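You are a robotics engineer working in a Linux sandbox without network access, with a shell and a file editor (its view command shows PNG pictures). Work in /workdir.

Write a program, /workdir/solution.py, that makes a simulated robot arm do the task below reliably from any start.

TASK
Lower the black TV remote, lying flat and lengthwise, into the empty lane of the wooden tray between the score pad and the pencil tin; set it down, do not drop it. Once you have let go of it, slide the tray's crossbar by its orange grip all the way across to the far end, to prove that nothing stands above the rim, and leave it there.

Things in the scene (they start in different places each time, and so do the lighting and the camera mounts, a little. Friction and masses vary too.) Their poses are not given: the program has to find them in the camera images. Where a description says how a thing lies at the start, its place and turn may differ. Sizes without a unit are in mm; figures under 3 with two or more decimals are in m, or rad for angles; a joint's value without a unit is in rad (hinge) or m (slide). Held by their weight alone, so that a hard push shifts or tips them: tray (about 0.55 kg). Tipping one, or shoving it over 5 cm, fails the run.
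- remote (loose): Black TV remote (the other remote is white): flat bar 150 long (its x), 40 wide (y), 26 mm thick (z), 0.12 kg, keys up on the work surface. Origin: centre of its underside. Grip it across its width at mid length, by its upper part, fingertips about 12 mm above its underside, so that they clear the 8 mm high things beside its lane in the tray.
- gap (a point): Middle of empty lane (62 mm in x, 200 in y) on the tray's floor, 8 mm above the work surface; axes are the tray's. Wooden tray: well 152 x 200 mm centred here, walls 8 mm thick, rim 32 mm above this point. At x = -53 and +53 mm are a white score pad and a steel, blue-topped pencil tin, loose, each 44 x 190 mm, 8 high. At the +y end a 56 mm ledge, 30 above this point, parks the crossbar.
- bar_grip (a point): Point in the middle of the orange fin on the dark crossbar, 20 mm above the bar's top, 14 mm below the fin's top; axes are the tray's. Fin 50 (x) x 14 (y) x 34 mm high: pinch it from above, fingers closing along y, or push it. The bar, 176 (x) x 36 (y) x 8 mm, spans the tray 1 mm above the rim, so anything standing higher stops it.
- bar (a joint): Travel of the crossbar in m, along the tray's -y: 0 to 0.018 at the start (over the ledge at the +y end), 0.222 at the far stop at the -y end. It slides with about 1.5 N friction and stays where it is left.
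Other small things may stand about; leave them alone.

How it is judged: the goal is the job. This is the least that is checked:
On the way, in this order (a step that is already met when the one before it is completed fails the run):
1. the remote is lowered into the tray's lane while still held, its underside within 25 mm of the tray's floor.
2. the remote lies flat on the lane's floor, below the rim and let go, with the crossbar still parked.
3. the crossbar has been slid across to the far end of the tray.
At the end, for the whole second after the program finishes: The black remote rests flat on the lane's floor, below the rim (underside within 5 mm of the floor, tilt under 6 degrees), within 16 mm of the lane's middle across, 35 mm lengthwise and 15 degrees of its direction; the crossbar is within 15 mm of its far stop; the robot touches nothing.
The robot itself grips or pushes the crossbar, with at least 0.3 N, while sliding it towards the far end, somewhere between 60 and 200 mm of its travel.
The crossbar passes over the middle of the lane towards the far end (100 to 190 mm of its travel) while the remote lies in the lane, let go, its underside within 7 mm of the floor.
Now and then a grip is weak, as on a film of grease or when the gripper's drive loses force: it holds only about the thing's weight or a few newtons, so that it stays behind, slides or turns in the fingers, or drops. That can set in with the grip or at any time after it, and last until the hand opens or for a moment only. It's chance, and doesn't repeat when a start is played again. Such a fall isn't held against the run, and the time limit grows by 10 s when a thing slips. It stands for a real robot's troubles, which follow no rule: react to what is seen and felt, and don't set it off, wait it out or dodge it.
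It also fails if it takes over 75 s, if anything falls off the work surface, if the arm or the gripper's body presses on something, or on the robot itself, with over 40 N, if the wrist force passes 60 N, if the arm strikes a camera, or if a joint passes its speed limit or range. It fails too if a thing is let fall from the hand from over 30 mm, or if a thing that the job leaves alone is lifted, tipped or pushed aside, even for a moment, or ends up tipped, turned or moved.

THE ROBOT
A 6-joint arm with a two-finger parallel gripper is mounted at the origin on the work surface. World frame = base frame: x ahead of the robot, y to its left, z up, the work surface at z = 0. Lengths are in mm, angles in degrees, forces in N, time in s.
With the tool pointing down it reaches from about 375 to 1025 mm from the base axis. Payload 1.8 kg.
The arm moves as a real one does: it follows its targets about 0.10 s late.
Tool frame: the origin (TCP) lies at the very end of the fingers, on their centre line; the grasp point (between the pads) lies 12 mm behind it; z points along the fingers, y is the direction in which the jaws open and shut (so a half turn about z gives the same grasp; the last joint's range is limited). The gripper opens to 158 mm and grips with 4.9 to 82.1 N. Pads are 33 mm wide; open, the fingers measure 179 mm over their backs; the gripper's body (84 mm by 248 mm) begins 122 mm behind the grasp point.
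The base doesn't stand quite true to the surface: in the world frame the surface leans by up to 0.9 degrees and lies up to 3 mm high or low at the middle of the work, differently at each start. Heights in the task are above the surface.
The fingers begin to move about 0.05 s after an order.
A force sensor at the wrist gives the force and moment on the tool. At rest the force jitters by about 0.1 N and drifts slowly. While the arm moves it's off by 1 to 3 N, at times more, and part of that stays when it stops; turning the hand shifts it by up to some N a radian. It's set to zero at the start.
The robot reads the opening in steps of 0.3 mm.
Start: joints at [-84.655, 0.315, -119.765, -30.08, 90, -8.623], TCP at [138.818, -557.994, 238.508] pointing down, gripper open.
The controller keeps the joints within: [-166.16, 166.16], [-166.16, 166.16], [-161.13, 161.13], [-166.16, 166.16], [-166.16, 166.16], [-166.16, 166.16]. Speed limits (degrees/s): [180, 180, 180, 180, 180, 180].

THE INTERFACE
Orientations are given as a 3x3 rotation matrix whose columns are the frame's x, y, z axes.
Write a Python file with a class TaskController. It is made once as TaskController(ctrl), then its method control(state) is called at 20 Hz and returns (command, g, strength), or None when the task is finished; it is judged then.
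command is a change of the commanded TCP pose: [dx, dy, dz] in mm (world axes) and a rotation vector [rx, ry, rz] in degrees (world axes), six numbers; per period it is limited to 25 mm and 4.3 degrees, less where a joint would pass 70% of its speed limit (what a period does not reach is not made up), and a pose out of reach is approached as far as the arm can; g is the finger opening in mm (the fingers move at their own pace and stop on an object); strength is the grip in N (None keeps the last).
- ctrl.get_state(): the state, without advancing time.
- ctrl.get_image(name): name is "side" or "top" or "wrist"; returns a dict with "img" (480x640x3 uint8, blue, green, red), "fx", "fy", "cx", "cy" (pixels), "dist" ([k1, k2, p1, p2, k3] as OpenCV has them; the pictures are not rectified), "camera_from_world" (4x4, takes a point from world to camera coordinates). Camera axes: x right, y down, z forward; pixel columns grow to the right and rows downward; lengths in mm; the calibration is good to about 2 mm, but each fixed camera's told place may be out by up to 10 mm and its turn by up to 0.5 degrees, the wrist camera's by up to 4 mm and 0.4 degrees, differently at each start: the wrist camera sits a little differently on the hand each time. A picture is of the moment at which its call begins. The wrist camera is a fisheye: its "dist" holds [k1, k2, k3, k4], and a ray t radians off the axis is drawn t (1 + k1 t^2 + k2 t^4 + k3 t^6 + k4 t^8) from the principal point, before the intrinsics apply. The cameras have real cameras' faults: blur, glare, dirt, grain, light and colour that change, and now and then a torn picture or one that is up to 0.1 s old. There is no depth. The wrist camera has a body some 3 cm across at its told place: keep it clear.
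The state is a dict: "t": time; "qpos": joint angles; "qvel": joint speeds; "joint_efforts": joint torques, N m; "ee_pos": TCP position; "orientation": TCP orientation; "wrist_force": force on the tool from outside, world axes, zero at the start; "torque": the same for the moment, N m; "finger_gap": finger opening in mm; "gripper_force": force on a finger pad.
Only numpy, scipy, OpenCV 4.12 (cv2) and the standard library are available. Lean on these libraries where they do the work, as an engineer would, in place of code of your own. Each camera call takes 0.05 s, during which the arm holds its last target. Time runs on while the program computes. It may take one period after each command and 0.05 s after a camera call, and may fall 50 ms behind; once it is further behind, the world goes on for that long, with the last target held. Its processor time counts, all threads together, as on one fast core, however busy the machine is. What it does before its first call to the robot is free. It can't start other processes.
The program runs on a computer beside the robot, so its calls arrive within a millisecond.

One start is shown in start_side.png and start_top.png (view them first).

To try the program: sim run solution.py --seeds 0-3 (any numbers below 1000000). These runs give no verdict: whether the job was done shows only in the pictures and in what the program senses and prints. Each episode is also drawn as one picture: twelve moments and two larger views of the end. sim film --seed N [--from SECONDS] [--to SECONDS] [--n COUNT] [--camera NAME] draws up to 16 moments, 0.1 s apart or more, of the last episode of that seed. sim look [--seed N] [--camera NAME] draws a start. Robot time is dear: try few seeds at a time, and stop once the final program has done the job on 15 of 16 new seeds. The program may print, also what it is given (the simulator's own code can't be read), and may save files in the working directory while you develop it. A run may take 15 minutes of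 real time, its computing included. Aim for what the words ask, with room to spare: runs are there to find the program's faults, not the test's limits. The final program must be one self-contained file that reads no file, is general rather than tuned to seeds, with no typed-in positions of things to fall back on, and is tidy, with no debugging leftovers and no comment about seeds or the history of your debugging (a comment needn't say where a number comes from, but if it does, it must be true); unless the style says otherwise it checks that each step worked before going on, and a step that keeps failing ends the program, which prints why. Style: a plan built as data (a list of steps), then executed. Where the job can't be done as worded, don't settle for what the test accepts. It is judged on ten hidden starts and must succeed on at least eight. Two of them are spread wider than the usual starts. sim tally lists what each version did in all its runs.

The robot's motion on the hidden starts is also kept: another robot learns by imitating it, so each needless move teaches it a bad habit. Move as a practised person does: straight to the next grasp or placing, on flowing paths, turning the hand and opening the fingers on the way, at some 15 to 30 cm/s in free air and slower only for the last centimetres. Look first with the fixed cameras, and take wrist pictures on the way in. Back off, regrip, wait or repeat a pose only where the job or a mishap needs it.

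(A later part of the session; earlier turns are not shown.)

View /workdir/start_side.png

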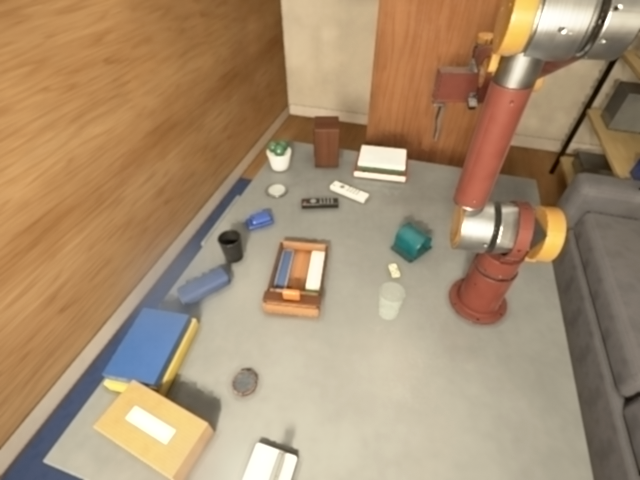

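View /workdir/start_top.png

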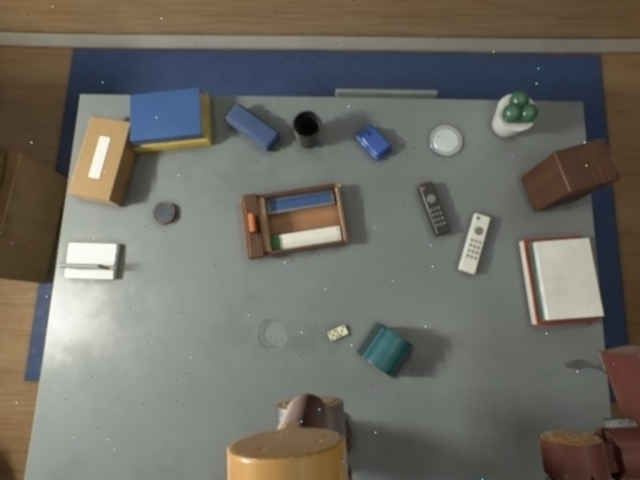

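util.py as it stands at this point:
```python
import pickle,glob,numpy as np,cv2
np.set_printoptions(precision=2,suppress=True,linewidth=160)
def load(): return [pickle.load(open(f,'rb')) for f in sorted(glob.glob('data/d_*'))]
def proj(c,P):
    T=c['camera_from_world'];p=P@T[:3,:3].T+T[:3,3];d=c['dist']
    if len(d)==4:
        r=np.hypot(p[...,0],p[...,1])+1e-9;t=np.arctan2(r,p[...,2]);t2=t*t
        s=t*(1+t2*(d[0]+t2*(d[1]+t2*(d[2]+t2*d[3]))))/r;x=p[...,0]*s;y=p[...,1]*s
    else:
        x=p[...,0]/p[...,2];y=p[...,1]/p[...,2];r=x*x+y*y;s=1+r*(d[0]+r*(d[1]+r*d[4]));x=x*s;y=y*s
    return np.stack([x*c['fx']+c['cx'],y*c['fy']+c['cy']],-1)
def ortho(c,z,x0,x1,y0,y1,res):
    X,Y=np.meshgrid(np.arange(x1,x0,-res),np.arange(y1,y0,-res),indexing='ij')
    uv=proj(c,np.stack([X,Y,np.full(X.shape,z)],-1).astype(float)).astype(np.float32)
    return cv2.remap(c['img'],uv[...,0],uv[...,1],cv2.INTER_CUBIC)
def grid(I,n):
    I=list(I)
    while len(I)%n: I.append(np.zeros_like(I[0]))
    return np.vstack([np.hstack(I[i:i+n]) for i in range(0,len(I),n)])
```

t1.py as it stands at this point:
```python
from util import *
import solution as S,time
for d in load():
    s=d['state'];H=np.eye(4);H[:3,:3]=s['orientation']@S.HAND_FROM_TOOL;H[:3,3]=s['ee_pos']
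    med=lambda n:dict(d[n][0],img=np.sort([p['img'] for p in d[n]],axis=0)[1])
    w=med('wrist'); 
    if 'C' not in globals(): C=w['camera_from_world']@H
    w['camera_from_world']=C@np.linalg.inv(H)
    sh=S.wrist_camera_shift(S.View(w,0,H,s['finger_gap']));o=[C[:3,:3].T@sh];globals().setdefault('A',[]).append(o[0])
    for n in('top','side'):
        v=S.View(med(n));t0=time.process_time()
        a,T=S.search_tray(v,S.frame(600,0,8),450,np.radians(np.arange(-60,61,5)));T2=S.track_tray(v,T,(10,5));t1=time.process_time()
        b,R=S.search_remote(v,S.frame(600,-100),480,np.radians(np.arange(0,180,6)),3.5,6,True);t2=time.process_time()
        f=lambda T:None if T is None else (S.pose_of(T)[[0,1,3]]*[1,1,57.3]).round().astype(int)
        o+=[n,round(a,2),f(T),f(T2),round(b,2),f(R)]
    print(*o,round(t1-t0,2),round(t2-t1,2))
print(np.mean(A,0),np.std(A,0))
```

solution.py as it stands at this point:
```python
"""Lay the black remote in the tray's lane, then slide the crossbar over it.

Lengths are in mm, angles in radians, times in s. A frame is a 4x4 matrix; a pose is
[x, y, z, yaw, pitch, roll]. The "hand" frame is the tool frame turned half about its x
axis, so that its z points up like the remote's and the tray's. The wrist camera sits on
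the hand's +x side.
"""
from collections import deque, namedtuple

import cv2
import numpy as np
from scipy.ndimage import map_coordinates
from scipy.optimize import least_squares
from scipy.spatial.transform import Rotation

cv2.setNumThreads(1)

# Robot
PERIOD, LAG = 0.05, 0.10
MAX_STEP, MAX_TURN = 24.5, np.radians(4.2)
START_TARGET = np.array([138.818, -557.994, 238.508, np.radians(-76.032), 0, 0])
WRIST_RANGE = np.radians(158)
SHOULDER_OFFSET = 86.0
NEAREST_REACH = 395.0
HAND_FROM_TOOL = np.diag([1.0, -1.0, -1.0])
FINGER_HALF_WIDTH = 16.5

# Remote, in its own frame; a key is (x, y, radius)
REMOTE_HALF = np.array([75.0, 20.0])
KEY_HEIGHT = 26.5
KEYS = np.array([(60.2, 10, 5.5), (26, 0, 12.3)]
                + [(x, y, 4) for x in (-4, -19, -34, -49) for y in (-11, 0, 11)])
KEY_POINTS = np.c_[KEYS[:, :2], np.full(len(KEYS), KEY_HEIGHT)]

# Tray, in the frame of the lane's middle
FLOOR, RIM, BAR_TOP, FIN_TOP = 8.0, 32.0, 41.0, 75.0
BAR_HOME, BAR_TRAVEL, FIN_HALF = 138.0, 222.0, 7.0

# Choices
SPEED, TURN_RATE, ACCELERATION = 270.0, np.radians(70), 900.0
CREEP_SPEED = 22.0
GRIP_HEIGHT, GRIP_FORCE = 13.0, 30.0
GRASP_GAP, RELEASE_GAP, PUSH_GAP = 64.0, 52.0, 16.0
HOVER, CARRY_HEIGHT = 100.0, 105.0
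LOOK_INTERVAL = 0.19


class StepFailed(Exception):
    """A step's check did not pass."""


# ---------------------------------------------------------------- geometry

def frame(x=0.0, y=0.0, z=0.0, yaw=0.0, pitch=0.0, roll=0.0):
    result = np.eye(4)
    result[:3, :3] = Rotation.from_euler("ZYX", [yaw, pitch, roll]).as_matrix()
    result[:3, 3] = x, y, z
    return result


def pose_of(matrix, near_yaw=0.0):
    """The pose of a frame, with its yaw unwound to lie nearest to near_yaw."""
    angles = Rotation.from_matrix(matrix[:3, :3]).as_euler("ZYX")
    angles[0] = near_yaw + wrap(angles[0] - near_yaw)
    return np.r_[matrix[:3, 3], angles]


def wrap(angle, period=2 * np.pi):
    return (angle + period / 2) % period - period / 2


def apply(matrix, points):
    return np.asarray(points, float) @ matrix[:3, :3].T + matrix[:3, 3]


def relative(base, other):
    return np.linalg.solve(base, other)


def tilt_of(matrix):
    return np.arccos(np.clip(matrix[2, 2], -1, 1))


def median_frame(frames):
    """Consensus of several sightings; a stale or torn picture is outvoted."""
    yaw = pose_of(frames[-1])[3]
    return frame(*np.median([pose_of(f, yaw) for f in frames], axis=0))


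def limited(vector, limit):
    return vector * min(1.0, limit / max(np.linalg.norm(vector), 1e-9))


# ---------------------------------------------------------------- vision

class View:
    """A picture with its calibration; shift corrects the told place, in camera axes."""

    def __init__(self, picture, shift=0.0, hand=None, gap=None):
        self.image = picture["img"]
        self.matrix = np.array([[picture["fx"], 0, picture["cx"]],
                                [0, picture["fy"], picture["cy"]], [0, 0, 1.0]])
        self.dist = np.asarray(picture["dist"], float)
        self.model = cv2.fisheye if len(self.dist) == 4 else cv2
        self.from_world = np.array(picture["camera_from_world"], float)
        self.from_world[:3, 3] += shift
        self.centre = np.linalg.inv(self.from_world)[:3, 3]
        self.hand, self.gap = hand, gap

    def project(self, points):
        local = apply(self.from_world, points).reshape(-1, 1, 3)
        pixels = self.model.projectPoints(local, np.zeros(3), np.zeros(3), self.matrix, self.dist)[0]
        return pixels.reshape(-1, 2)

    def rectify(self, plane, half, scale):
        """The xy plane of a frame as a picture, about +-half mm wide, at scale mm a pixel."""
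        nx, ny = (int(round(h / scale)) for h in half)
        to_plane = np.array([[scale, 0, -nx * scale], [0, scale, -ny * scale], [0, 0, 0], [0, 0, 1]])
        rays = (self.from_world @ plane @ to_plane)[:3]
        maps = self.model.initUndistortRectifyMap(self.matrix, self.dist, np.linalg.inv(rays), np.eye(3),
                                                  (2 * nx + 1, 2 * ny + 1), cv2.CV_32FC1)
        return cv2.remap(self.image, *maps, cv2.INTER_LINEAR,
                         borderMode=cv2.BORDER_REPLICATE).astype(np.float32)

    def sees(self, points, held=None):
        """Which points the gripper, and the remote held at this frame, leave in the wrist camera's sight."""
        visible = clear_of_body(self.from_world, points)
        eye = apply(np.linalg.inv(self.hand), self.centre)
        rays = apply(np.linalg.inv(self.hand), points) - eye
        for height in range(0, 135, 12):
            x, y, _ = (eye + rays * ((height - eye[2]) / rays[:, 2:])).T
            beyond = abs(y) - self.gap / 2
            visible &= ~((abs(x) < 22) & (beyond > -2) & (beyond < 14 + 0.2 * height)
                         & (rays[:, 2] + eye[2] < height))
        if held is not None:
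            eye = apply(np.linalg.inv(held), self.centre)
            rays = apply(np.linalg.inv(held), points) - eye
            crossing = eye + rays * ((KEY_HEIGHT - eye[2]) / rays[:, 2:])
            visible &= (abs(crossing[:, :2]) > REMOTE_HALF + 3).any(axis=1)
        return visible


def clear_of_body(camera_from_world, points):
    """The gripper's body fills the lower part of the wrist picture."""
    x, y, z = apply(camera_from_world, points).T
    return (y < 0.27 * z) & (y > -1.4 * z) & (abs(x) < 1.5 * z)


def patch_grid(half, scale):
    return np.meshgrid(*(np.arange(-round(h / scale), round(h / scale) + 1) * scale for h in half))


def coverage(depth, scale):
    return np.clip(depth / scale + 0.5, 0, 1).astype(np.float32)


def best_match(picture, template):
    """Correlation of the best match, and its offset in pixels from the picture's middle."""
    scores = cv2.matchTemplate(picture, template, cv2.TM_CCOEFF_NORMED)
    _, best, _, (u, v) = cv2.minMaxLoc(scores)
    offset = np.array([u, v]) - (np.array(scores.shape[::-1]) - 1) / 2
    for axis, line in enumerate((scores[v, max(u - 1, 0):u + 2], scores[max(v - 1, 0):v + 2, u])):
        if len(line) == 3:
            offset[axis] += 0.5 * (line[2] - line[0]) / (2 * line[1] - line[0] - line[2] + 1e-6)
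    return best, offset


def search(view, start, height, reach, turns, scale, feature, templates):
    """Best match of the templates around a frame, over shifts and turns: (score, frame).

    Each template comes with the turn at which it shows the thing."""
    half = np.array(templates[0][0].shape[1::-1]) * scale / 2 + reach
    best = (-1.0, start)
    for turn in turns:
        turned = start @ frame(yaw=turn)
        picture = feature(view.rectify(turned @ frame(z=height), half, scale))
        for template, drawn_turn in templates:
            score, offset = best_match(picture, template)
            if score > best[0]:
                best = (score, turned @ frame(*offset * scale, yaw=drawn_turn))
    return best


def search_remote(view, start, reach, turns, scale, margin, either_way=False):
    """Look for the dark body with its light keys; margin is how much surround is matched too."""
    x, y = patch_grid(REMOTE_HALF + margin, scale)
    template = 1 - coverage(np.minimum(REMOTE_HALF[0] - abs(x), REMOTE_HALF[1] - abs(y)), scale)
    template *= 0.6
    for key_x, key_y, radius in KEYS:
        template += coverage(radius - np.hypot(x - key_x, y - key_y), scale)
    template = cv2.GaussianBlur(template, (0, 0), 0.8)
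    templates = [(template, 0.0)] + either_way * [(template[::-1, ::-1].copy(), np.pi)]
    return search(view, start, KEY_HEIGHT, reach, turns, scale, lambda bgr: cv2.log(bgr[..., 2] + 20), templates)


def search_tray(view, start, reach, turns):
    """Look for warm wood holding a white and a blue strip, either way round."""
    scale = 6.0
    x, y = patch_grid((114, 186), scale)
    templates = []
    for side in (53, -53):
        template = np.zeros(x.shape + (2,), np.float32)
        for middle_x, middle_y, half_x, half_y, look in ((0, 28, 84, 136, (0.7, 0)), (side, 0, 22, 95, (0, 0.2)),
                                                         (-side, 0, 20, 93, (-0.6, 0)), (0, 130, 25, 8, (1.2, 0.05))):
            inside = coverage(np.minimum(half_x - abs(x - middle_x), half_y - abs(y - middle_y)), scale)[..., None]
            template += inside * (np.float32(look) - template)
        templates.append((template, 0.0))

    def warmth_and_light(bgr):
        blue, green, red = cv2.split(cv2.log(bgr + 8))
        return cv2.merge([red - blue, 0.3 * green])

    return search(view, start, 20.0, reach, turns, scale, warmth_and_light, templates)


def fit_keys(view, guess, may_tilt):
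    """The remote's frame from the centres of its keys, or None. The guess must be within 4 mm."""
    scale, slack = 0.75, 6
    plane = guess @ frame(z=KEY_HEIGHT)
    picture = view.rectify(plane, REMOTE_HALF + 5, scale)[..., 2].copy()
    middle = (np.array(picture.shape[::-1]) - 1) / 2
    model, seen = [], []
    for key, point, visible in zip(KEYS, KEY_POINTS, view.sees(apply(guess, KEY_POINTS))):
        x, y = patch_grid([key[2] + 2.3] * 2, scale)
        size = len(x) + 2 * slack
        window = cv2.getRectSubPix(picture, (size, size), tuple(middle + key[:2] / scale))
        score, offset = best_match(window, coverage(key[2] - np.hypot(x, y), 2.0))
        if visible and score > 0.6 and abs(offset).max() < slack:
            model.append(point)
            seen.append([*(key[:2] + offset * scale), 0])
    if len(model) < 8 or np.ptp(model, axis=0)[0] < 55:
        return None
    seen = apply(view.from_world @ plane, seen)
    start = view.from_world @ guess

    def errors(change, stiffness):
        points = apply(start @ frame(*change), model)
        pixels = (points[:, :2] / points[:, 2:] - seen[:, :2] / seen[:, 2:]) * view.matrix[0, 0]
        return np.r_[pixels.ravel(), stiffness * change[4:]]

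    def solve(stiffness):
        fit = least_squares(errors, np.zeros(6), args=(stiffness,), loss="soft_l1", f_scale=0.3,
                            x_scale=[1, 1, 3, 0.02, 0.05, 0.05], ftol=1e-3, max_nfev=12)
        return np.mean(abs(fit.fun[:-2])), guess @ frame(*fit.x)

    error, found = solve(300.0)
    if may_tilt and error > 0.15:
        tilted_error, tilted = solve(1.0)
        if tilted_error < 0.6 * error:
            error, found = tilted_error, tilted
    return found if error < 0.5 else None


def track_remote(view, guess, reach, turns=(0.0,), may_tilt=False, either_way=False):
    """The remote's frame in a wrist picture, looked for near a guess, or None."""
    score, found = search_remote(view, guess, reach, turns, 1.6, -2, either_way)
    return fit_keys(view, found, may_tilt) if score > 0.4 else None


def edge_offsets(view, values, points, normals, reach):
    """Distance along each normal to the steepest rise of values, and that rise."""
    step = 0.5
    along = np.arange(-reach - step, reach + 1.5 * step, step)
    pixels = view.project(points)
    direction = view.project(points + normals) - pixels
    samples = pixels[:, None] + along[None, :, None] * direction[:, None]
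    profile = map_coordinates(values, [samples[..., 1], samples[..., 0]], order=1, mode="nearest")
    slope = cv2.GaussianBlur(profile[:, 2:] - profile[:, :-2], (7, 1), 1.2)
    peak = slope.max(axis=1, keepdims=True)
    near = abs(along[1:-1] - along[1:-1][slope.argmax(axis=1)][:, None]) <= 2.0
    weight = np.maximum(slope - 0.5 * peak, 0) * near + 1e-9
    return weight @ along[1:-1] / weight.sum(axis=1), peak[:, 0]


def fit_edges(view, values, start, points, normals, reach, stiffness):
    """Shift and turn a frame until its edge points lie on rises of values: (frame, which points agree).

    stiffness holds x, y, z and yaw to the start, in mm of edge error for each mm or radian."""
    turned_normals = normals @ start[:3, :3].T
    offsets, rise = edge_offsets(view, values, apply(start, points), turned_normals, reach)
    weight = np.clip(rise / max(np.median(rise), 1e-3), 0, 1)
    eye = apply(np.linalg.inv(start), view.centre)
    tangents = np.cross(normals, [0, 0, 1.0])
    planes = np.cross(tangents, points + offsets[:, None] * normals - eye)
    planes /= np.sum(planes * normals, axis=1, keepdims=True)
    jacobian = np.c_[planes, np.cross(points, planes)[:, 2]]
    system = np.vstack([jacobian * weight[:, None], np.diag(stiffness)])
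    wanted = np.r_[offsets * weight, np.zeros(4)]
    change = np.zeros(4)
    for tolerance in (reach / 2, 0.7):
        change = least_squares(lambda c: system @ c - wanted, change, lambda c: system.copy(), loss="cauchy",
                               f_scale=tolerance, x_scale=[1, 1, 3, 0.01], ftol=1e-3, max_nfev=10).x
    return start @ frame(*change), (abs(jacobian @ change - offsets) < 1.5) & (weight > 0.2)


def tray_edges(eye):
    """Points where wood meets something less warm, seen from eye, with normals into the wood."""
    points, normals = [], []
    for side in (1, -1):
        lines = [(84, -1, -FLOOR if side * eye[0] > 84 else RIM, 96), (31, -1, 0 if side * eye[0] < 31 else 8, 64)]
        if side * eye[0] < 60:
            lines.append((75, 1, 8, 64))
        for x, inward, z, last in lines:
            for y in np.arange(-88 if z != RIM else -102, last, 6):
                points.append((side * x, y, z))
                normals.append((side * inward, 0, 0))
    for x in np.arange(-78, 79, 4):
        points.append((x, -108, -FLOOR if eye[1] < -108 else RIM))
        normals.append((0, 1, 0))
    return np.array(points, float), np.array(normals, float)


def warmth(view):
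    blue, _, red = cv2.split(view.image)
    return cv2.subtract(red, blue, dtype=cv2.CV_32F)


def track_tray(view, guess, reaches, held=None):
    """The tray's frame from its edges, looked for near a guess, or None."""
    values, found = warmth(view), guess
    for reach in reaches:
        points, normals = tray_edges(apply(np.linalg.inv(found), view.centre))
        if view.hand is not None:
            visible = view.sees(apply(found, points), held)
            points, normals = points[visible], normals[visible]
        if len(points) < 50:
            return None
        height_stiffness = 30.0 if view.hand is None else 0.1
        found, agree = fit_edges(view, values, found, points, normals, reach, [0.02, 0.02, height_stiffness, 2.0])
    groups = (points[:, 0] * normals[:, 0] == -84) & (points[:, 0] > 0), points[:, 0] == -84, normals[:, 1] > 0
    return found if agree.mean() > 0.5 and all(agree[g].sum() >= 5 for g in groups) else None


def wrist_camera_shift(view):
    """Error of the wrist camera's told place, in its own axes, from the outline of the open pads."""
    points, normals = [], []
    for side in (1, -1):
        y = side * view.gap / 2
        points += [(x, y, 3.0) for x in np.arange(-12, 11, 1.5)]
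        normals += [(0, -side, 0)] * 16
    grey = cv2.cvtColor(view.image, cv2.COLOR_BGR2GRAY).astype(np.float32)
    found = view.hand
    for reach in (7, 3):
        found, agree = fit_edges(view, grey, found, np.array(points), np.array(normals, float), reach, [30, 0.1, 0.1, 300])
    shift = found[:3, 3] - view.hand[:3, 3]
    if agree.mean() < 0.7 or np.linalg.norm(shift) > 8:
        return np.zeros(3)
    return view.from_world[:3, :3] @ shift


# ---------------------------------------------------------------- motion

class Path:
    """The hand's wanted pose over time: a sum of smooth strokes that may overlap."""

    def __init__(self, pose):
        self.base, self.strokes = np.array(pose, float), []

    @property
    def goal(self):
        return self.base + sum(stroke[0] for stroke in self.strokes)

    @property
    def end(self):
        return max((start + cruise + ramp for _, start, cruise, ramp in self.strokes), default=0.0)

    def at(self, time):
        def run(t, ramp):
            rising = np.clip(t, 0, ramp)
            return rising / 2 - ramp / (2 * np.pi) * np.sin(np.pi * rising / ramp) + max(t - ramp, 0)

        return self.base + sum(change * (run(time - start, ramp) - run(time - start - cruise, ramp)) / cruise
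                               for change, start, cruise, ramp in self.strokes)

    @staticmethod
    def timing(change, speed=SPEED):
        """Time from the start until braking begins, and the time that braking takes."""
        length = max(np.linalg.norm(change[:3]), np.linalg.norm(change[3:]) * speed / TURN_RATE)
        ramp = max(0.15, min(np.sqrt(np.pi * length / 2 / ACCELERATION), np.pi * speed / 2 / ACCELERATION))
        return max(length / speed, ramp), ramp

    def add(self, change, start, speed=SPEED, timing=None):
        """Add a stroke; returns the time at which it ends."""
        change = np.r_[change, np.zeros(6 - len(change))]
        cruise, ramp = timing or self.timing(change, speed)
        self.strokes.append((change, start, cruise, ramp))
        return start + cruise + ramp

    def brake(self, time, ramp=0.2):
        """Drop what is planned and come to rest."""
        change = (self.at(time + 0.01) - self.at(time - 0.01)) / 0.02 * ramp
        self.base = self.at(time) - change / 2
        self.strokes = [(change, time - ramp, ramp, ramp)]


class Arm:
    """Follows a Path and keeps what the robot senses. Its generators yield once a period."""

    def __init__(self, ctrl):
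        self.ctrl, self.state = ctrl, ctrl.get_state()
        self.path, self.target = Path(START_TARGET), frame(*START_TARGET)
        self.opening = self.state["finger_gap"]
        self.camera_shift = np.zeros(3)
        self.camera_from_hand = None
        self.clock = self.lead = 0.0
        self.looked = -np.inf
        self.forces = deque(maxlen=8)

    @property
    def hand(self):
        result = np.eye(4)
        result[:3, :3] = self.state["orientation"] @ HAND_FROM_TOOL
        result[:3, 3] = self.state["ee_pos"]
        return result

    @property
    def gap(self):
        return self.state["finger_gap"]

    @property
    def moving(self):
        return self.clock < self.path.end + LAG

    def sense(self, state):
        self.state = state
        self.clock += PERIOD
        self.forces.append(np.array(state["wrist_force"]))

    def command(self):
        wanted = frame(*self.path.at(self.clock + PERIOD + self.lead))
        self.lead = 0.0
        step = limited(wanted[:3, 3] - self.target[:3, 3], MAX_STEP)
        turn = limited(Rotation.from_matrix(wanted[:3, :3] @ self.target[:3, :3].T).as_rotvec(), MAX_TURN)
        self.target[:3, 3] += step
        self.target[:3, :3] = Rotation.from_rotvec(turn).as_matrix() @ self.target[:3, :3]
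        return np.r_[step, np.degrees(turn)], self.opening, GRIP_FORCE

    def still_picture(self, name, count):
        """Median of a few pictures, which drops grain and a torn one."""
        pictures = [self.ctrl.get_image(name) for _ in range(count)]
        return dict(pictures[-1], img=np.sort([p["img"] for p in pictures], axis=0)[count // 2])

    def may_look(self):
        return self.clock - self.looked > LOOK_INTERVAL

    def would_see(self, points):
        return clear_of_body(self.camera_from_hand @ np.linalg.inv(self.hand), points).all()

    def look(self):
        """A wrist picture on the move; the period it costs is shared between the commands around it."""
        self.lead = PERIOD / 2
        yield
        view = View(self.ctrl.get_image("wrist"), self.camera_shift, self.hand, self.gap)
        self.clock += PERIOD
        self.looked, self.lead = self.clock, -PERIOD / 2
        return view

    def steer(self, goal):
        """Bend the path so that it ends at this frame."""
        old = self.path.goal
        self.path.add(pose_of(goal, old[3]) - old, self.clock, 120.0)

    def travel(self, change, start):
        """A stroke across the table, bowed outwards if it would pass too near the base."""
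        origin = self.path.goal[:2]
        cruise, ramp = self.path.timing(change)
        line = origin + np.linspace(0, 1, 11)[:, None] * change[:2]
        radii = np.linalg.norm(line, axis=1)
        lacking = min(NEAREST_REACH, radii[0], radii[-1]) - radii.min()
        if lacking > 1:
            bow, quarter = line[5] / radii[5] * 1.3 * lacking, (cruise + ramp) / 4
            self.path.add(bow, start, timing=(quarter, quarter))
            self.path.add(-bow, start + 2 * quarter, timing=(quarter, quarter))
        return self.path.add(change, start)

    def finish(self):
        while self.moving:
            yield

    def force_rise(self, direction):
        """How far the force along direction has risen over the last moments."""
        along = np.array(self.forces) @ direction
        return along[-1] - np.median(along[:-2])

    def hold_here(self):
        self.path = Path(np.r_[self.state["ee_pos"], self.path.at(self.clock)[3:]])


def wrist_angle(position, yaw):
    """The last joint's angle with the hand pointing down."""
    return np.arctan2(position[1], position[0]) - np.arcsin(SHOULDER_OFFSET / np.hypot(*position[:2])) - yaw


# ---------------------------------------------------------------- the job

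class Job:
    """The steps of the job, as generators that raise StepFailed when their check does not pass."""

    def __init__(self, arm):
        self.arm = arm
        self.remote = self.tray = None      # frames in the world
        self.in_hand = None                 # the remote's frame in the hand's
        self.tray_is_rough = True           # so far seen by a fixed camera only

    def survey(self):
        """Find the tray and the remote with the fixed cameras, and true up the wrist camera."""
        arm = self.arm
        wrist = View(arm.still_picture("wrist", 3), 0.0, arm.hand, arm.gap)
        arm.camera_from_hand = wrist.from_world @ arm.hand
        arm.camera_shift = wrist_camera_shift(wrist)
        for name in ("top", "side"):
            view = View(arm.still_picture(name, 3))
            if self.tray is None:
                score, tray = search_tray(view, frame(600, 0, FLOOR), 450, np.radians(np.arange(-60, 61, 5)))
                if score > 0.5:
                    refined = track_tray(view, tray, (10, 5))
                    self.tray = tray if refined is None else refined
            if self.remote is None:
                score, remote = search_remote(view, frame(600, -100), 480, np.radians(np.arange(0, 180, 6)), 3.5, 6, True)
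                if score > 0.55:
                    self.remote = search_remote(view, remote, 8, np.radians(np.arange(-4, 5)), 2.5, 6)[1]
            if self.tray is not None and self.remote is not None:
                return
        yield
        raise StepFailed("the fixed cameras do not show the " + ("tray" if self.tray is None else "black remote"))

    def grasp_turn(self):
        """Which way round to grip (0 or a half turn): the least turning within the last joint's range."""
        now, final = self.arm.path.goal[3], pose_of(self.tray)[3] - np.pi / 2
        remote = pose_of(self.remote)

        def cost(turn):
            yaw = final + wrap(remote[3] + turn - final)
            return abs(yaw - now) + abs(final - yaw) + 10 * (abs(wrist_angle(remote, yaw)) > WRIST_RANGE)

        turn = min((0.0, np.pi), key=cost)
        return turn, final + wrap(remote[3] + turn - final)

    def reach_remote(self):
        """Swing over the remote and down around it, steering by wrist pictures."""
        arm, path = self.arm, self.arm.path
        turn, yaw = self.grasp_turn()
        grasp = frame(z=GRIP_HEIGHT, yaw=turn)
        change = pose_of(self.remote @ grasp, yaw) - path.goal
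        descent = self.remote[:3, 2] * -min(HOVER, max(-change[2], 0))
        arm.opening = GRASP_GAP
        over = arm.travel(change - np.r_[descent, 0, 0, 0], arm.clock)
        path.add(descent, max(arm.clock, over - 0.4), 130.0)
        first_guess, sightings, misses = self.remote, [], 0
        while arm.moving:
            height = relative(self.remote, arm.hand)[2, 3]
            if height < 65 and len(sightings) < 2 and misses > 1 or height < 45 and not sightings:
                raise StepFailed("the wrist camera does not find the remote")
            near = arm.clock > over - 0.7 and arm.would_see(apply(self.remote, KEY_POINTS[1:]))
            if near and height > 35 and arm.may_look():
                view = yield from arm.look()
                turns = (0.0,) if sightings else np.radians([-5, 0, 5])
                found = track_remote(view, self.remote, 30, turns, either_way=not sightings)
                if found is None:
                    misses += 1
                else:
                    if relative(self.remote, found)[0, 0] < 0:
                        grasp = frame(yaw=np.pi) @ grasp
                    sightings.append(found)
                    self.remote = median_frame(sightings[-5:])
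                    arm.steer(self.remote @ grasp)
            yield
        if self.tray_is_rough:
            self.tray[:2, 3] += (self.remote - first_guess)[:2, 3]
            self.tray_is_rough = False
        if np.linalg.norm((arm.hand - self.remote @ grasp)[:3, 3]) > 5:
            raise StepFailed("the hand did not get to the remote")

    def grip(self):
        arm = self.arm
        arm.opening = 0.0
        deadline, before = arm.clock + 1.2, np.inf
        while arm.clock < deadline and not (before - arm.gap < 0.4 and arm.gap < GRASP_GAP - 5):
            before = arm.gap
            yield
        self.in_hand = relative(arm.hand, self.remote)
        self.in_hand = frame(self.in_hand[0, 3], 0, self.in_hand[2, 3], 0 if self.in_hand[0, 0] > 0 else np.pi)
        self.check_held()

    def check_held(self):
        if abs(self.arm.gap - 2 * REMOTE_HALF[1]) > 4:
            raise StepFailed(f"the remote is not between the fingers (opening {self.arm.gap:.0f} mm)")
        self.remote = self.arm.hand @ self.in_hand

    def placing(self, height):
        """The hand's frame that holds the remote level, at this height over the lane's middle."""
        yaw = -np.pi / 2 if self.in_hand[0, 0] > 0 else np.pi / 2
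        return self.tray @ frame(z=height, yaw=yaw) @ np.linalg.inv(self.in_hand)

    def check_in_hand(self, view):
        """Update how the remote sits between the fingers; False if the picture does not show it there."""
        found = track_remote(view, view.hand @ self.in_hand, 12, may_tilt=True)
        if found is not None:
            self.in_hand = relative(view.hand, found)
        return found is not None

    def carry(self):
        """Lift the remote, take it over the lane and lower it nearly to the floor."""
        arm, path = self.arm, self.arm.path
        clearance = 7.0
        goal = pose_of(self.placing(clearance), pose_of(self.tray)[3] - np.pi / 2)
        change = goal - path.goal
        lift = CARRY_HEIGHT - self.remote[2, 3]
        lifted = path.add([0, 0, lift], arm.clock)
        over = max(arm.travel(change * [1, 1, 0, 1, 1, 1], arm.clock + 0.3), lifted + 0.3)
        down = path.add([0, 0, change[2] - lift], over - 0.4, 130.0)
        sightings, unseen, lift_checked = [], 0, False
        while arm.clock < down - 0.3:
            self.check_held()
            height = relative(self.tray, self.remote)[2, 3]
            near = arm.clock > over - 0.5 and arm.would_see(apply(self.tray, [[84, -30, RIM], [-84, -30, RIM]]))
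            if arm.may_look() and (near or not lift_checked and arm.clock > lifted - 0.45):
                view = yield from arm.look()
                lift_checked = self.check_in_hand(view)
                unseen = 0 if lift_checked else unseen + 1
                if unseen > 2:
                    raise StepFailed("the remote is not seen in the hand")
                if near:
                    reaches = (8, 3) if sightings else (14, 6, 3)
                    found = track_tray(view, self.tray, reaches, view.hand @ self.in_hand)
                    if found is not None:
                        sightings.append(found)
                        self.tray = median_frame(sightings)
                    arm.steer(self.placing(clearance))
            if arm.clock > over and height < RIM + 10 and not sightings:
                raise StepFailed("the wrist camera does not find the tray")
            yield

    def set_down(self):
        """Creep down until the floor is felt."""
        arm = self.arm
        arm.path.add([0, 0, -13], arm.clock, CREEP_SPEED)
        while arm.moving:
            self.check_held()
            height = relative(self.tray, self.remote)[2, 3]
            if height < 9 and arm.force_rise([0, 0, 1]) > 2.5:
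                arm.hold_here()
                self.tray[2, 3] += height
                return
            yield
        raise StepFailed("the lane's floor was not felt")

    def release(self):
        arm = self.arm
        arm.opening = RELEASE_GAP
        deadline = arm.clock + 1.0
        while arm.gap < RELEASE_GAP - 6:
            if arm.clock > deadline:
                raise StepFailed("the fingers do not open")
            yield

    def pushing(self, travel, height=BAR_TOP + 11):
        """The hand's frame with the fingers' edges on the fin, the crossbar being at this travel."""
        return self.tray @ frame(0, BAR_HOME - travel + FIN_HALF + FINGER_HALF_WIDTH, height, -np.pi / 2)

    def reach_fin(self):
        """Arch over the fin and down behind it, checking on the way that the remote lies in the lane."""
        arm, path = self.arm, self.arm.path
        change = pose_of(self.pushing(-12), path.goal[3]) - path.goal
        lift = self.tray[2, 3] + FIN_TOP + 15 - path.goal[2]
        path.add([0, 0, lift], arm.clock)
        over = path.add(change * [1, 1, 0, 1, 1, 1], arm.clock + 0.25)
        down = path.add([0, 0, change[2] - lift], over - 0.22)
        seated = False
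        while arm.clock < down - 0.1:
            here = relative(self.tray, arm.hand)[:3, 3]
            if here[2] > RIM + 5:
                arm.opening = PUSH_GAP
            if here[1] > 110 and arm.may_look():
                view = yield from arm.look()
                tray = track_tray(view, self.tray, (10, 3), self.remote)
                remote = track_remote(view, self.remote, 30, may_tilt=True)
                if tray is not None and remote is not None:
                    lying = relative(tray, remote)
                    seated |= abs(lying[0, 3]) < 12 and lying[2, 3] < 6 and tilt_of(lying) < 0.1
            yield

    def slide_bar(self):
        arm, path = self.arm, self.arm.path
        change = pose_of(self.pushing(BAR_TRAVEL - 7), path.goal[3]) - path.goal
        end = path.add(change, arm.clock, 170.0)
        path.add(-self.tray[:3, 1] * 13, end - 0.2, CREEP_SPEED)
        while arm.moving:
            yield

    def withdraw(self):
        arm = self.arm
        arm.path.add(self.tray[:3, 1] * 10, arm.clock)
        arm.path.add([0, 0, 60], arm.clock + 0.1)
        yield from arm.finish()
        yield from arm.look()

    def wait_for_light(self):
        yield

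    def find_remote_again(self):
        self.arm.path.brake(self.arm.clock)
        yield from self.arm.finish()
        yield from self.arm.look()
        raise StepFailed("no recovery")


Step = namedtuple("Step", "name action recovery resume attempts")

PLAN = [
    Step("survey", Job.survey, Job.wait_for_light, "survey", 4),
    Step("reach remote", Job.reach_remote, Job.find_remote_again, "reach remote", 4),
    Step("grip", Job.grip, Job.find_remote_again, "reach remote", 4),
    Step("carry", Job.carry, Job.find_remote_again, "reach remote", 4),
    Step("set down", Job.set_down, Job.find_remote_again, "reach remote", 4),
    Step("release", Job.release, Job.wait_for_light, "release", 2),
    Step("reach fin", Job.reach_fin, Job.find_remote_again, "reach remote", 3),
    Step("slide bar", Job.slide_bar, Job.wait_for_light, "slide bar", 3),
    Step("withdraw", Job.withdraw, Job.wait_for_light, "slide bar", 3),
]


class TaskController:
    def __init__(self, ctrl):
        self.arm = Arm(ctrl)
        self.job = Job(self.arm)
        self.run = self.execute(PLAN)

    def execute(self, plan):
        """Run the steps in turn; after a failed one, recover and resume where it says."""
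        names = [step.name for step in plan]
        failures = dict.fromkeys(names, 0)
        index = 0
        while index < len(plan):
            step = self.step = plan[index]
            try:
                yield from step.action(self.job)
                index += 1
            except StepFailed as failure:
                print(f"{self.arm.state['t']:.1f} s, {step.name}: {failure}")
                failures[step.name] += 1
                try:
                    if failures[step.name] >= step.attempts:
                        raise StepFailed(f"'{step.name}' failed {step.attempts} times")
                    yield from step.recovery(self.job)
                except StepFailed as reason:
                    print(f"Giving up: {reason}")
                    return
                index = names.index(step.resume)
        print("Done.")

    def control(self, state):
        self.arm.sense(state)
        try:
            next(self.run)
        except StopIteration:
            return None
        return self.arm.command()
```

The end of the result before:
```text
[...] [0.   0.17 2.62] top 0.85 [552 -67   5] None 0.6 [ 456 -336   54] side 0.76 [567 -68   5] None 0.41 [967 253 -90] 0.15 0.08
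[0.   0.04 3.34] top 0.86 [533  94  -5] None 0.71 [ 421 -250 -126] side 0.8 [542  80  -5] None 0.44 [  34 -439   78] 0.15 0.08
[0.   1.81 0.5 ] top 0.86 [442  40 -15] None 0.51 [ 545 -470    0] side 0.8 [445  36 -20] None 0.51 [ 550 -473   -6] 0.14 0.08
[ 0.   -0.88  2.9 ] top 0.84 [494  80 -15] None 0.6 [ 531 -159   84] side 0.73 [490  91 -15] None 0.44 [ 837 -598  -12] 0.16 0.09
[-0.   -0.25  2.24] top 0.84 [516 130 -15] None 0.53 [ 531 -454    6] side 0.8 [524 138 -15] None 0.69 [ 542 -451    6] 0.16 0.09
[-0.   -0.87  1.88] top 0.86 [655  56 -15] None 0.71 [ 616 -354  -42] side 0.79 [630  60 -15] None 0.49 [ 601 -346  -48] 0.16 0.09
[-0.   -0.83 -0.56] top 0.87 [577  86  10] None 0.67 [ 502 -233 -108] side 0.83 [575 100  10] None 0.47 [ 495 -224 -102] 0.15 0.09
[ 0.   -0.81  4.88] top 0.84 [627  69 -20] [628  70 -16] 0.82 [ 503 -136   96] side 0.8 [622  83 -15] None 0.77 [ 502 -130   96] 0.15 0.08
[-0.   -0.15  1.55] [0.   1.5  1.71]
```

```bash
cd /workdir; cat > t2.py <<'E'
from util import *
import solution as S,time
from solution import *
D=load();med=lambda d,n:dict(d[n][0],img=np.sort([p['img'] for p in d[n]],axis=0)[1])
truth=[S.search_remote(S.View(med(d,'top')),S.frame(600,-100),480,np.radians(np.arange(0,180,6)),3.5,6,True)[1] for d in D]
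def run(name,scale,margin,bg,hp,blur,step=6,ch=2):
    x, y = patch_grid(REMOTE_HALF + margin+10*scale, scale)
    t = (1 - coverage(np.minimum(REMOTE_HALF[0] - abs(x), REMOTE_HALF[1] - abs(y)), scale))*bg
    for a,b,r in KEYS: t += coverage(r - np.hypot(x - a, y - b), scale)
    t=cv2.GaussianBlur(t,(0,0),blur/scale)
    H=lambda i:i-cv2.GaussianBlur(i,(0,0),hp/scale) if hp else i
    t=H(t)[10:-10,10:-10].copy();out=[]
    for d,T in zip(D,truth):
        v=S.View(med(d,name));tr=fa=-1
        for a in np.radians(np.arange(0,180,step)):
            F=frame(600,-100,26,a);p=H(cv2.log(v.rectify(F,(560,510),scale)[...,ch]+20))
            for tt in(t,t[::-1,::-1].copy()):
                s=cv2.matchTemplate(p,tt,cv2.TM_CCOEFF_NORMED);c=apply(np.linalg.inv(F),T[:3,3])[:2]/scale+(np.array(s.shape[::-1])-1)/2
                m=np.zeros(s.shape,np.uint8);cv2.circle(m,tuple(c.round().astype(int)),int(60/scale),1,-1)
                tr=max(tr,s[m>0].max());fa=max(fa,s[m==0].max())
        out.append((tr,fa))
    o=np.array(out);print(name,scale,margin,bg,hp,blur,step,'true',np.sort(o[:,0])[:4],np.median(o[:,0]).round(2),'false',np.sort(o[:,1])[-3:],'gap',np.sort(o[:,0]-o[:,1])[:4],flush=True)
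from multiprocessing import Pool
Pool(4).starmap(run,[(n,*a) for n in('top','side') for a in[(3.5,6,.6,0,2.8),(2.5,4,.6,0,2.5),(2.5,4,.6,6,2.5),(2.5,4,.6,6,2.5,4),(2.5,-2,.6,6,2.5,4),(2.5,-2,.6,0,2.5,4),(2.5,4,.6,10,2.5,4),(2.5,2,.4,4,2.5,4),(3,2,.6,6,3,4)]])
E
python3 t2.py
```

```text
top 3.5 6 0.6 0 2.8 6 true [0.47 0.49 0.52 0.52] 0.64 false [0.48 0.49 0.54] gap [0.01 0.04 0.04 0.06]
top 2.5 4 0.6 6 2.5 6 true [0.45 0.47 0.6  0.61] 0.71 false [0.42 0.43 0.43] gap [0.05 0.09 0.21 0.21]
top 2.5 -2 0.6 6 2.5 4 true [0.73 0.74 0.8  0.81] 0.85 false [0.47 0.5  0.51] gap [0.27 0.29 0.35 0.36]
top 2.5 4 0.6 0 2.5 6 true [0.47 0.49 0.52 0.53] 0.63 false [0.47 0.47 0.53] gap [0.02 0.06 0.08 0.09]
top 2.5 4 0.6 10 2.5 4 true [0.48 0.5  0.61 0.62] 0.72 false [0.48 0.49 0.49] gap [0.03 0.04 0.15 0.16]
top 3 2 0.6 6 3 4 true [0.6  0.62 0.64 0.64] 0.77 false [0.45 0.45 0.45] gap [0.16 0.2  0.21 0.22]
top 2.5 -2 0.6 0 2.5 4 true [0.71 0.76 0.81 0.81] 0.88 false [0.63 0.64 0.65] gap [0.1  0.11 0.19 0.2 ]
top 2.5 4 0.6 6 2.5 4 true [0.46 0.47 0.6  0.6 ] 0.73 false [0.43 0.43 0.44] gap [0.07 0.09 0.16 0.22]
top 2.5 2 0.4 4 2.5 4 true [0.64 0.64 0.67 0.67] 0.78 false [0.53 0.53 0.56] gap [0.22 0.22 0.23 0.23]
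side 3.5 6 0.6 0 2.8 6 true [0.3  0.32 0.33 0.34] 0.48 false [0.47 0.47 0.48] gap [-0.16 -0.15 -0.12 -0.11]
side 2.5 4 0.6 0 2.5 6 true [0.29 0.3  0.32 0.33] 0.48 false [0.48 0.48 0.48] gap [-0.17 -0.15 -0.15 -0.09]
side 2.5 4 0.6 6 2.5 4 true [0.35 0.4  0.42 0.42] 0.55 false [0.44 0.45 0.46] gap [-0.07 -0.03 -0.01  0.01]
side 2.5 -2 0.6 0 2.5 4 true [0.59 0.62 0.62 0.64] 0.72 false [0.67 0.67 0.72] gap [-0.14 -0.05 -0.01  0.  ]
side 2.5 2 0.4 4 2.5 4 true [0.36 0.37 0.41 0.42] 0.56 false [0.43 0.44 0.47] gap [-0.02 -0.02  0.01  0.08]
side 2.5 4 0.6 6 2.5 6 true [0.35 0.38 0.4  0.41] 0.55 false [0.44 0.45 0.45] gap [-0.07 -0.04 -0.04  0.01]
side 3 2 0.6 6 3 4 true [0.47 0.48 0.51 0.54] 0.61 false [0.51 0.51 0.54] gap [-0.05 -0.02  0.06  0.07]
side 2.5 -2 0.6 6 2.5 4 true [0.55 0.56 0.57 0.57] 0.66 false [0.51 0.52 0.54] gap [0.04 0.05 0.06 0.06]
side 2.5 4 0.6 10 2.5 4 true [0.4  0.44 0.45 0.46] 0.57 false [0.51 0.51 0.54] gap [-0.07 -0.07 -0.04 -0.  ]
```

```bash
cd /workdir; python3 - <<'E'
import re
s=open('solution.py').read()
a=s.index('def search_remote');b=s.index('def search_tray')
s=s[:a]+'''def search_remote(view, start, reach, turns, scale, either_way=False):
    """Look for light keys on a dark face, in fine detail only, so that shadows and glare count little."""
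    def detail(picture):
        return picture - cv2.GaussianBlur(picture, (0, 0), 6 / scale)

    border = 10
    x, y = patch_grid(REMOTE_HALF - 2 + border * scale, scale)
    drawing = 0.6 * coverage(np.maximum(abs(x) - REMOTE_HALF[0], abs(y) - REMOTE_HALF[1]), scale)
    for key_x, key_y, radius in KEYS:
        drawing += coverage(radius - np.hypot(x - key_x, y - key_y), scale)
    template = detail(cv2.GaussianBlur(drawing, (0, 0), 1.0))[border:-border, border:-border].copy()
    templates = [(template, 0.0)] + either_way * [(template[::-1, ::-1].copy(), np.pi)]
    return search(view, start, KEY_HEIGHT, reach, turns, scale, lambda bgr: detail(cv2.log(bgr[..., 2] + 20)), templates)


'''+s[b:]
s=s.replace("turns, 1.6, -2, either_way)","turns, 1.8, either_way)")
s=s.replace("def search_tray(view, start, reach, turns):","def search_tray(view, start, reach, turns, scale):").replace("    scale = 6.0\n","")
a=s.index('def fit_edges');b=s.index('# ---------------------------------------------------------------- motion')
s=s[:a]+'''def edge(first, last, normal, spacing):
    """Samples along a straight edge: rows of (point, tangent, normal)."""
    span = np.subtract(last, first)
    length = np.linalg.norm(span)
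    points = np.linspace(first, last, int(length / spacing) + 1)
    return np.stack(np.broadcast_arrays(points, span / length, normal), axis=1)


def fit_edges(view, values, start, edges, reach, stiffness):
    """Shift and turn a frame until its edges lie on rises of values: (frame, which samples agree).

    stiffness holds x, y, z and yaw to the start, in mm of edge error for each mm or radian."""
    points, tangents, normals = edges.transpose(1, 0, 2)
    offsets, rise = edge_offsets(view, values, apply(start, points), normals @ start[:3, :3].T, reach)
    weight = np.clip(rise / max(np.median(rise), 1e-3), 0, 1)
    eye = apply(np.linalg.inv(start), view.centre)
    planes = np.cross(tangents, points + offsets[:, None] * normals - eye)
    planes /= np.sum(planes * normals, axis=1, keepdims=True)
    jacobian = np.c_[planes, np.cross(points, planes)[:, 2]]
    system = np.vstack([jacobian * weight[:, None], np.diag(stiffness)])
    wanted = np.r_[offsets * weight, np.zeros(4)]
    change = np.zeros(4)
    for tolerance in (reach / 2, 0.7):
        change = least_squares(lambda c: system @ c - wanted, change, lambda c: system.copy(), loss="cauchy",
                               f_scale=tolerance, x_scale=[1, 1, 3, 0.01], ftol=1e-3, max_nfev=10).x
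    return start @ frame(*change), (abs(jacobian @ change - offsets) < 1.5) & (weight > 0.2)


def tray_edges(eye):
    """Where wood meets something less warm, as seen from eye; the normals point into the wood."""
    z = -FLOOR if eye[1] < -108 else RIM
    edges = [edge((-78, -108, z), (78, -108, z), (0, 1, 0), 4)]
    for side in (1, -1):
        lines = [(84, -1, -FLOOR if side * eye[0] > 84 else RIM, -102, 96),     # wall against the table
                 (31, -1, 0 if side * eye[0] < 31 else 8, -88, 64)]             # pad or tin against the lane
        if side * eye[0] < 60:
            lines.append((75, 1, 8, -88, 64))                                   # pad or tin against the wall
        edges += [edge((side * x, first, z), (side * x, last, z), (side * inward, 0, 0), 6)
                  for x, inward, z, first, last in lines]
    return np.concatenate(edges)


def warmth(view):
    blue, _, red = cv2.split(view.image)
    return cv2.subtract(red, blue, dtype=cv2.CV_32F)


def track_tray(view, guess, reaches, remote):
    """The tray's frame from its edges in a wrist picture, looked for near a guess, or None."""
    values, found = warmth(view), guess
    for reach in reaches:
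        edges = tray_edges(apply(np.linalg.inv(found), view.centre))
        edges = edges[view.sees(apply(found, edges[:, 0]), remote)]
        if len(edges) < 50:
            return None
        found, agree = fit_edges(view, values, found, edges, reach, [0.02, 0.02, 0.1, 2.0])
    x, y, _ = edges[agree, 0].T
    return found if agree.mean() > 0.5 and min(sum(x > 30), sum(x < -30), sum(y == -108)) >= 12 else None


def wrist_camera_shift(view):
    """Error of the wrist camera's told place, in its own axes, from the outline of the open pads."""
    edges = []
    for side in (1, -1):
        y = side * view.gap / 2
        edges += [edge((-12, y, 4.5), (10, y, 4.5), (0, -side, 0), 1.2), edge((-15, y, 10), (-15, y, 42), (-1, 0, 0), 3)]
    grey = cv2.cvtColor(view.image, cv2.COLOR_BGR2GRAY).astype(np.float32)
    found = view.hand
    for reach in (7, 3):
        found, agree = fit_edges(view, grey, found, np.concatenate(edges), reach, [0.1, 0.1, 0.1, 300])
    shift = found[:3, 3] - view.hand[:3, 3]
    if agree.mean() < 0.7 or np.linalg.norm(shift) > 8:
        return np.zeros(3)
    return -view.from_world[:3, :3] @ -shift


'''.replace("-view.from_world[:3, :3] @ -shift","view.from_world[:3, :3] @ shift")+s[b:]
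a=s.index('                score, tray = search_tray');b=s.index('            if self.tray is not None and self.remote is not None')
s=s[:a]+'''                score, tray = search_tray(view, frame(600, 0, FLOOR), 450, np.radians(np.arange(-60, 61, 5)), 6.0)
                if score > 0.5:
                    self.tray = search_tray(view, tray, 12, np.radians(np.arange(-5, 6)), 3.0)[1]
            if self.remote is None:
                score, remote = search_remote(view, frame(600, -100), 480, np.radians(np.arange(0, 180, 5)), 2.5, True)
                if score > 0.56:
                    self.remote = search_remote(view, remote, 8, np.radians(np.arange(-3, 4)), 2.5)[1]
'''+s[b:]
open('solution.py','w').write(s)
E
cat > t1.py <<'E'
from util import *
import solution as S,time
A=[]
for d in load():
    s=d['state'];H=np.eye(4);H[:3,:3]=s['orientation']@S.HAND_FROM_TOOL;H[:3,3]=s['ee_pos']
    med=lambda n:dict(d[n][0],img=np.sort([p['img'] for p in d[n]],axis=0)[1])
    w=med('wrist'); 
    if 'C' not in globals(): C=w['camera_from_world']@H
    o=[]
    for w in [w]+d['wrist']:
        w['camera_from_world']=C@np.linalg.inv(H)
        o.append(C[:3,:3].T@S.wrist_camera_shift(S.View(w,0,H,s['finger_gap'])))
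    A.append(o[0]);print(*o,np.linalg.norm(o[0]).round(1))
print(np.mean(A,0),np.std(A,0))
E
python3 t1.py
cat > rec_tail.py <<'E'

# ---- recorder (development only)
import pickle as _pk, time as _tm, os as _os, hashlib as _hl
np.set_printoptions(precision=1,suppress=True,linewidth=170)
_CALLS=[]
def _fmt(T): return None if T is None else pose_of(T)*[1,1,1,57.3,57.3,57.3]
def _wrap(name):
    f=globals()[name]
    def g(view,*a,**k):
        t=_tm.process_time();r=f(view,*a,**k)
        _CALLS.append((name,_NOW[0],_NOW[1],view.__dict__|{'model':None},[x.copy() if hasattr(x,'copy') else x for x in a],k,None if r is None else np.array(r),_tm.process_time()-t));return r
    globals()[name]=g
_NOW=[0,'']
for _n in ('track_remote','track_tray','track_bar','wrist_camera_shift'):
    if _n in globals(): _wrap(_n)
_Base=TaskController
class TaskController(_Base):
    def __init__(s,ctrl):
        super().__init__(ctrl);s.log=[];s.last=None;s.n=0
    def control(s,st):
        _NOW[0]=st['t'];_NOW[1]=s.step.name if hasattr(s,'step') else ''
        r=super().control(st);j=s.job
        s.log.append((s.step.name,st,s.arm.target.copy(),r,*[None if x is None else x.copy() for x in(j.remote,j.tray,j.in_hand)]))
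        if r is None:
            tag='%d_%d'%(_tm.time()%1e6,_os.getpid())
            ex={n:s.arm.ctrl.get_image(n) for n in('wrist',)} if 0 else {}
            _pk.dump((s.log,_CALLS,ex),open(f'/workdir/data/r_{tag}.pkl','wb'));print('rec',tag)
        return r
E
cat > go.sh <<'E'
cd /workdir; cat solution.py rec_tail.py $2 > rec.py; sim run rec.py --seeds $1
E
cat > show.py <<'E'
import sys;from util import *
import solution as S
np.set_printoptions(precision=1)
def rec(tag): return pickle.load(open(glob.glob(f'data/r_*{tag}*.pkl')[0],'rb'))
fm=lambda T:None if T is None else S.pose_of(T)*[1,1,1,57.3,57.3,57.3] if T.ndim==2 else T
def mk(d):
    v=S.View.__new__(S.View);v.__dict__=dict(d);v.model=cv2.fisheye;return v
if __name__=='__main__':
  log,calls,_=rec(sys.argv[1])
  if len(sys.argv)>2:
    for n,st,T,r,*_ in log:
        if sys.argv[2]=='all' or n in sys.argv[2].split(','): print(n,'%.2f'%st['t'],st['ee_pos'],T[:3,3]-st['ee_pos'],'F',st['wrist_force'],'gap %.1f %.1f'%(st['finger_gap'],st['gripper_force']))
  for n,t,step,v,a,k,r,dt in calls:
    print('%.2f'%t,step,n,'%.0fms'%(dt*1e3),'hand',v['hand'][:3,3],'guess',fm(a[0])[:4] if a else '','->',fm(r),'inhand' if step=='carry' and n=='track_remote' and r is not None else '',fm(S.relative(v['hand'],r)) if step=='carry' and n=='track_remote' and r is not None else '')
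E
bash go.sh 0-1
```

```text
[-0.83 -0.77  0.82] [-0.93 -0.83  0.65] [-0.83 -0.76  0.82] [-0.83 -0.77  0.83] 1.4
[-1.72 -1.14 -1.71] [-1.73 -1.14 -1.73] [-1.71 -1.14 -1.72] [-1.72 -1.15 -1.7 ] 2.7
[ 1.25 -0.06  0.92] [ 1.24 -0.06  0.91] [ 1.24 -0.06  0.88] [ 1.25 -0.05  0.91] 1.5
[ 2.29 -0.21 -3.6 ] [ 2.29 -0.21 -3.62] [ 2.3  -0.22 -3.6 ] [ 2.29 -0.21 -3.61] 4.3
[-0.82  2.49 -0.12] [-0.84  2.47 -0.07] [-0.76  2.49 -0.12] [-0.83  2.45 -0.09] 2.6
[ 3.89 -1.29 -2.3 ] [ 3.89 -1.29 -2.3 ] [ 3.89 -1.29 -2.31] [ 3.87 -1.29 -2.27] 4.7
[ 0.61 -1.18  2.21] [ 0.63 -1.21  2.18] [ 0.6  -1.15  2.14] [ 0.66 -1.15  2.3 ] 2.6
[ 0.37  0.63 -0.03] [ 0.38  0.63 -0.03] [0.37 0.62 0.  ] [ 0.38  0.64 -0.02] 0.7
[-0.14  0.74 -0.08] [-0.07  0.79  0.  ] [-0.16  0.75 -0.09] [-0.13  0.75 -0.08] 0.8
[ 1.09 -2.1   0.03] [ 1.09 -2.09  0.06] [ 1.09 -2.1   0.05] [ 1.09 -2.1   0.03] 2.4
[-1.11  2.55 -2.77] [-1.11  2.54 -2.75] [-1.2   2.54 -2.87] [-1.11  2.55 -2.77] 3.9
[2.12 0.32 1.84] [2.12 0.32 1.84] [2.09 0.33 1.82] [2.07 0.32 1.83] 2.8
[-1.57 -2.03 -1.85] [-1.61 -2.06 -1.92] [-1.55 -2.01 -1.83] [-1.57 -2.02 -1.83] 3.2
[ 1.03 -2.6   1.03] [ 1.07 -2.6   1.05] [ 1.02 -2.6   1.01] [ 1.03 -2.6   1.03] 3.0
[-0.72 -0.89 -0.26] [-0.74 -0.89 -0.28] [-0.72 -0.9  -0.27] [-0.77 -0.91 -0.24] 1.2
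[0.94 3.68 1.79] [0.93 3.68 1.79] [0.95 3.68 1.78] [0.88 3.64 1.7 ] 4.2
[-1.41  0.16  1.2 ] [-1.41  0.16  1.19] [-1.4   0.16  1.19] [-1.42  0.17  1.18] 1.9
[3.09 0.05 1.87] [3.13 0.05 1.9 ] [3.09 0.05 1.87] [3.06 0.05 1.81] 3.6
[ 0.48  1.8  -0.99] [ 0.52  1.8  -0.99] [ 0.45  1.8  -0.97] [ 0.49  1.8  -0.98] 2.1
[-1.71 -0.86  1.38] [-1.73 -0.86  1.38] [-1.71 -0.86  1.38] [-1.72 -0.86  1.37] 2.4
[ 0.97 -0.25  0.83] [ 0.98 -0.25  0.82] [ 0.97 -0.25  0.8 ] [ 0.97 -0.25  0.82] 1.3
[ 2.11 -0.89  0.42] [ 2.11 -0.89  0.41] [ 2.14 -0.89  0.44] [ 2.12 -0.89  0.42] 2.3
[ 0.05 -0.81 -2.06] [ 0.05 -0.81 -2.05] [ 0.09 -0.81 -2.04] [ 0.03 -0.84 -2.19] 2.2
[ 0.03 -0.8   3.41] [ 0.17 -0.78  3.61] [-0.08 -0.81  3.26] [ 0.03 -0.8   3.41] 3.5
[ 0.43 -0.14  0.08] [1.5  1.5  1.72]
seed 0: ran (13.21 s, 0.41 s of it while the program computed)
  peaks (forces smoothed over 0.04 s; joint_speed as a share of its limit): {'wrist_N': 6.48, 'joint_speed': 0.33}
  printed:
    Done.
    rec 222151_15108
seed 1: stopped at 6.56 s: the force at the wrist passed 60 N (6.56 s, 0.38 s of it while the program computed)
  peaks (forces smoothed over 0.04 s; joint_speed as a share of its limit): {'wrist_N': 60.45, 'joint_speed': 0.42}
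seed 0 drawn, picture: /workdir/pics/film_27_0.png
seed 1 drawn, picture: /workdir/pics/film_27_1.png
2 run
```

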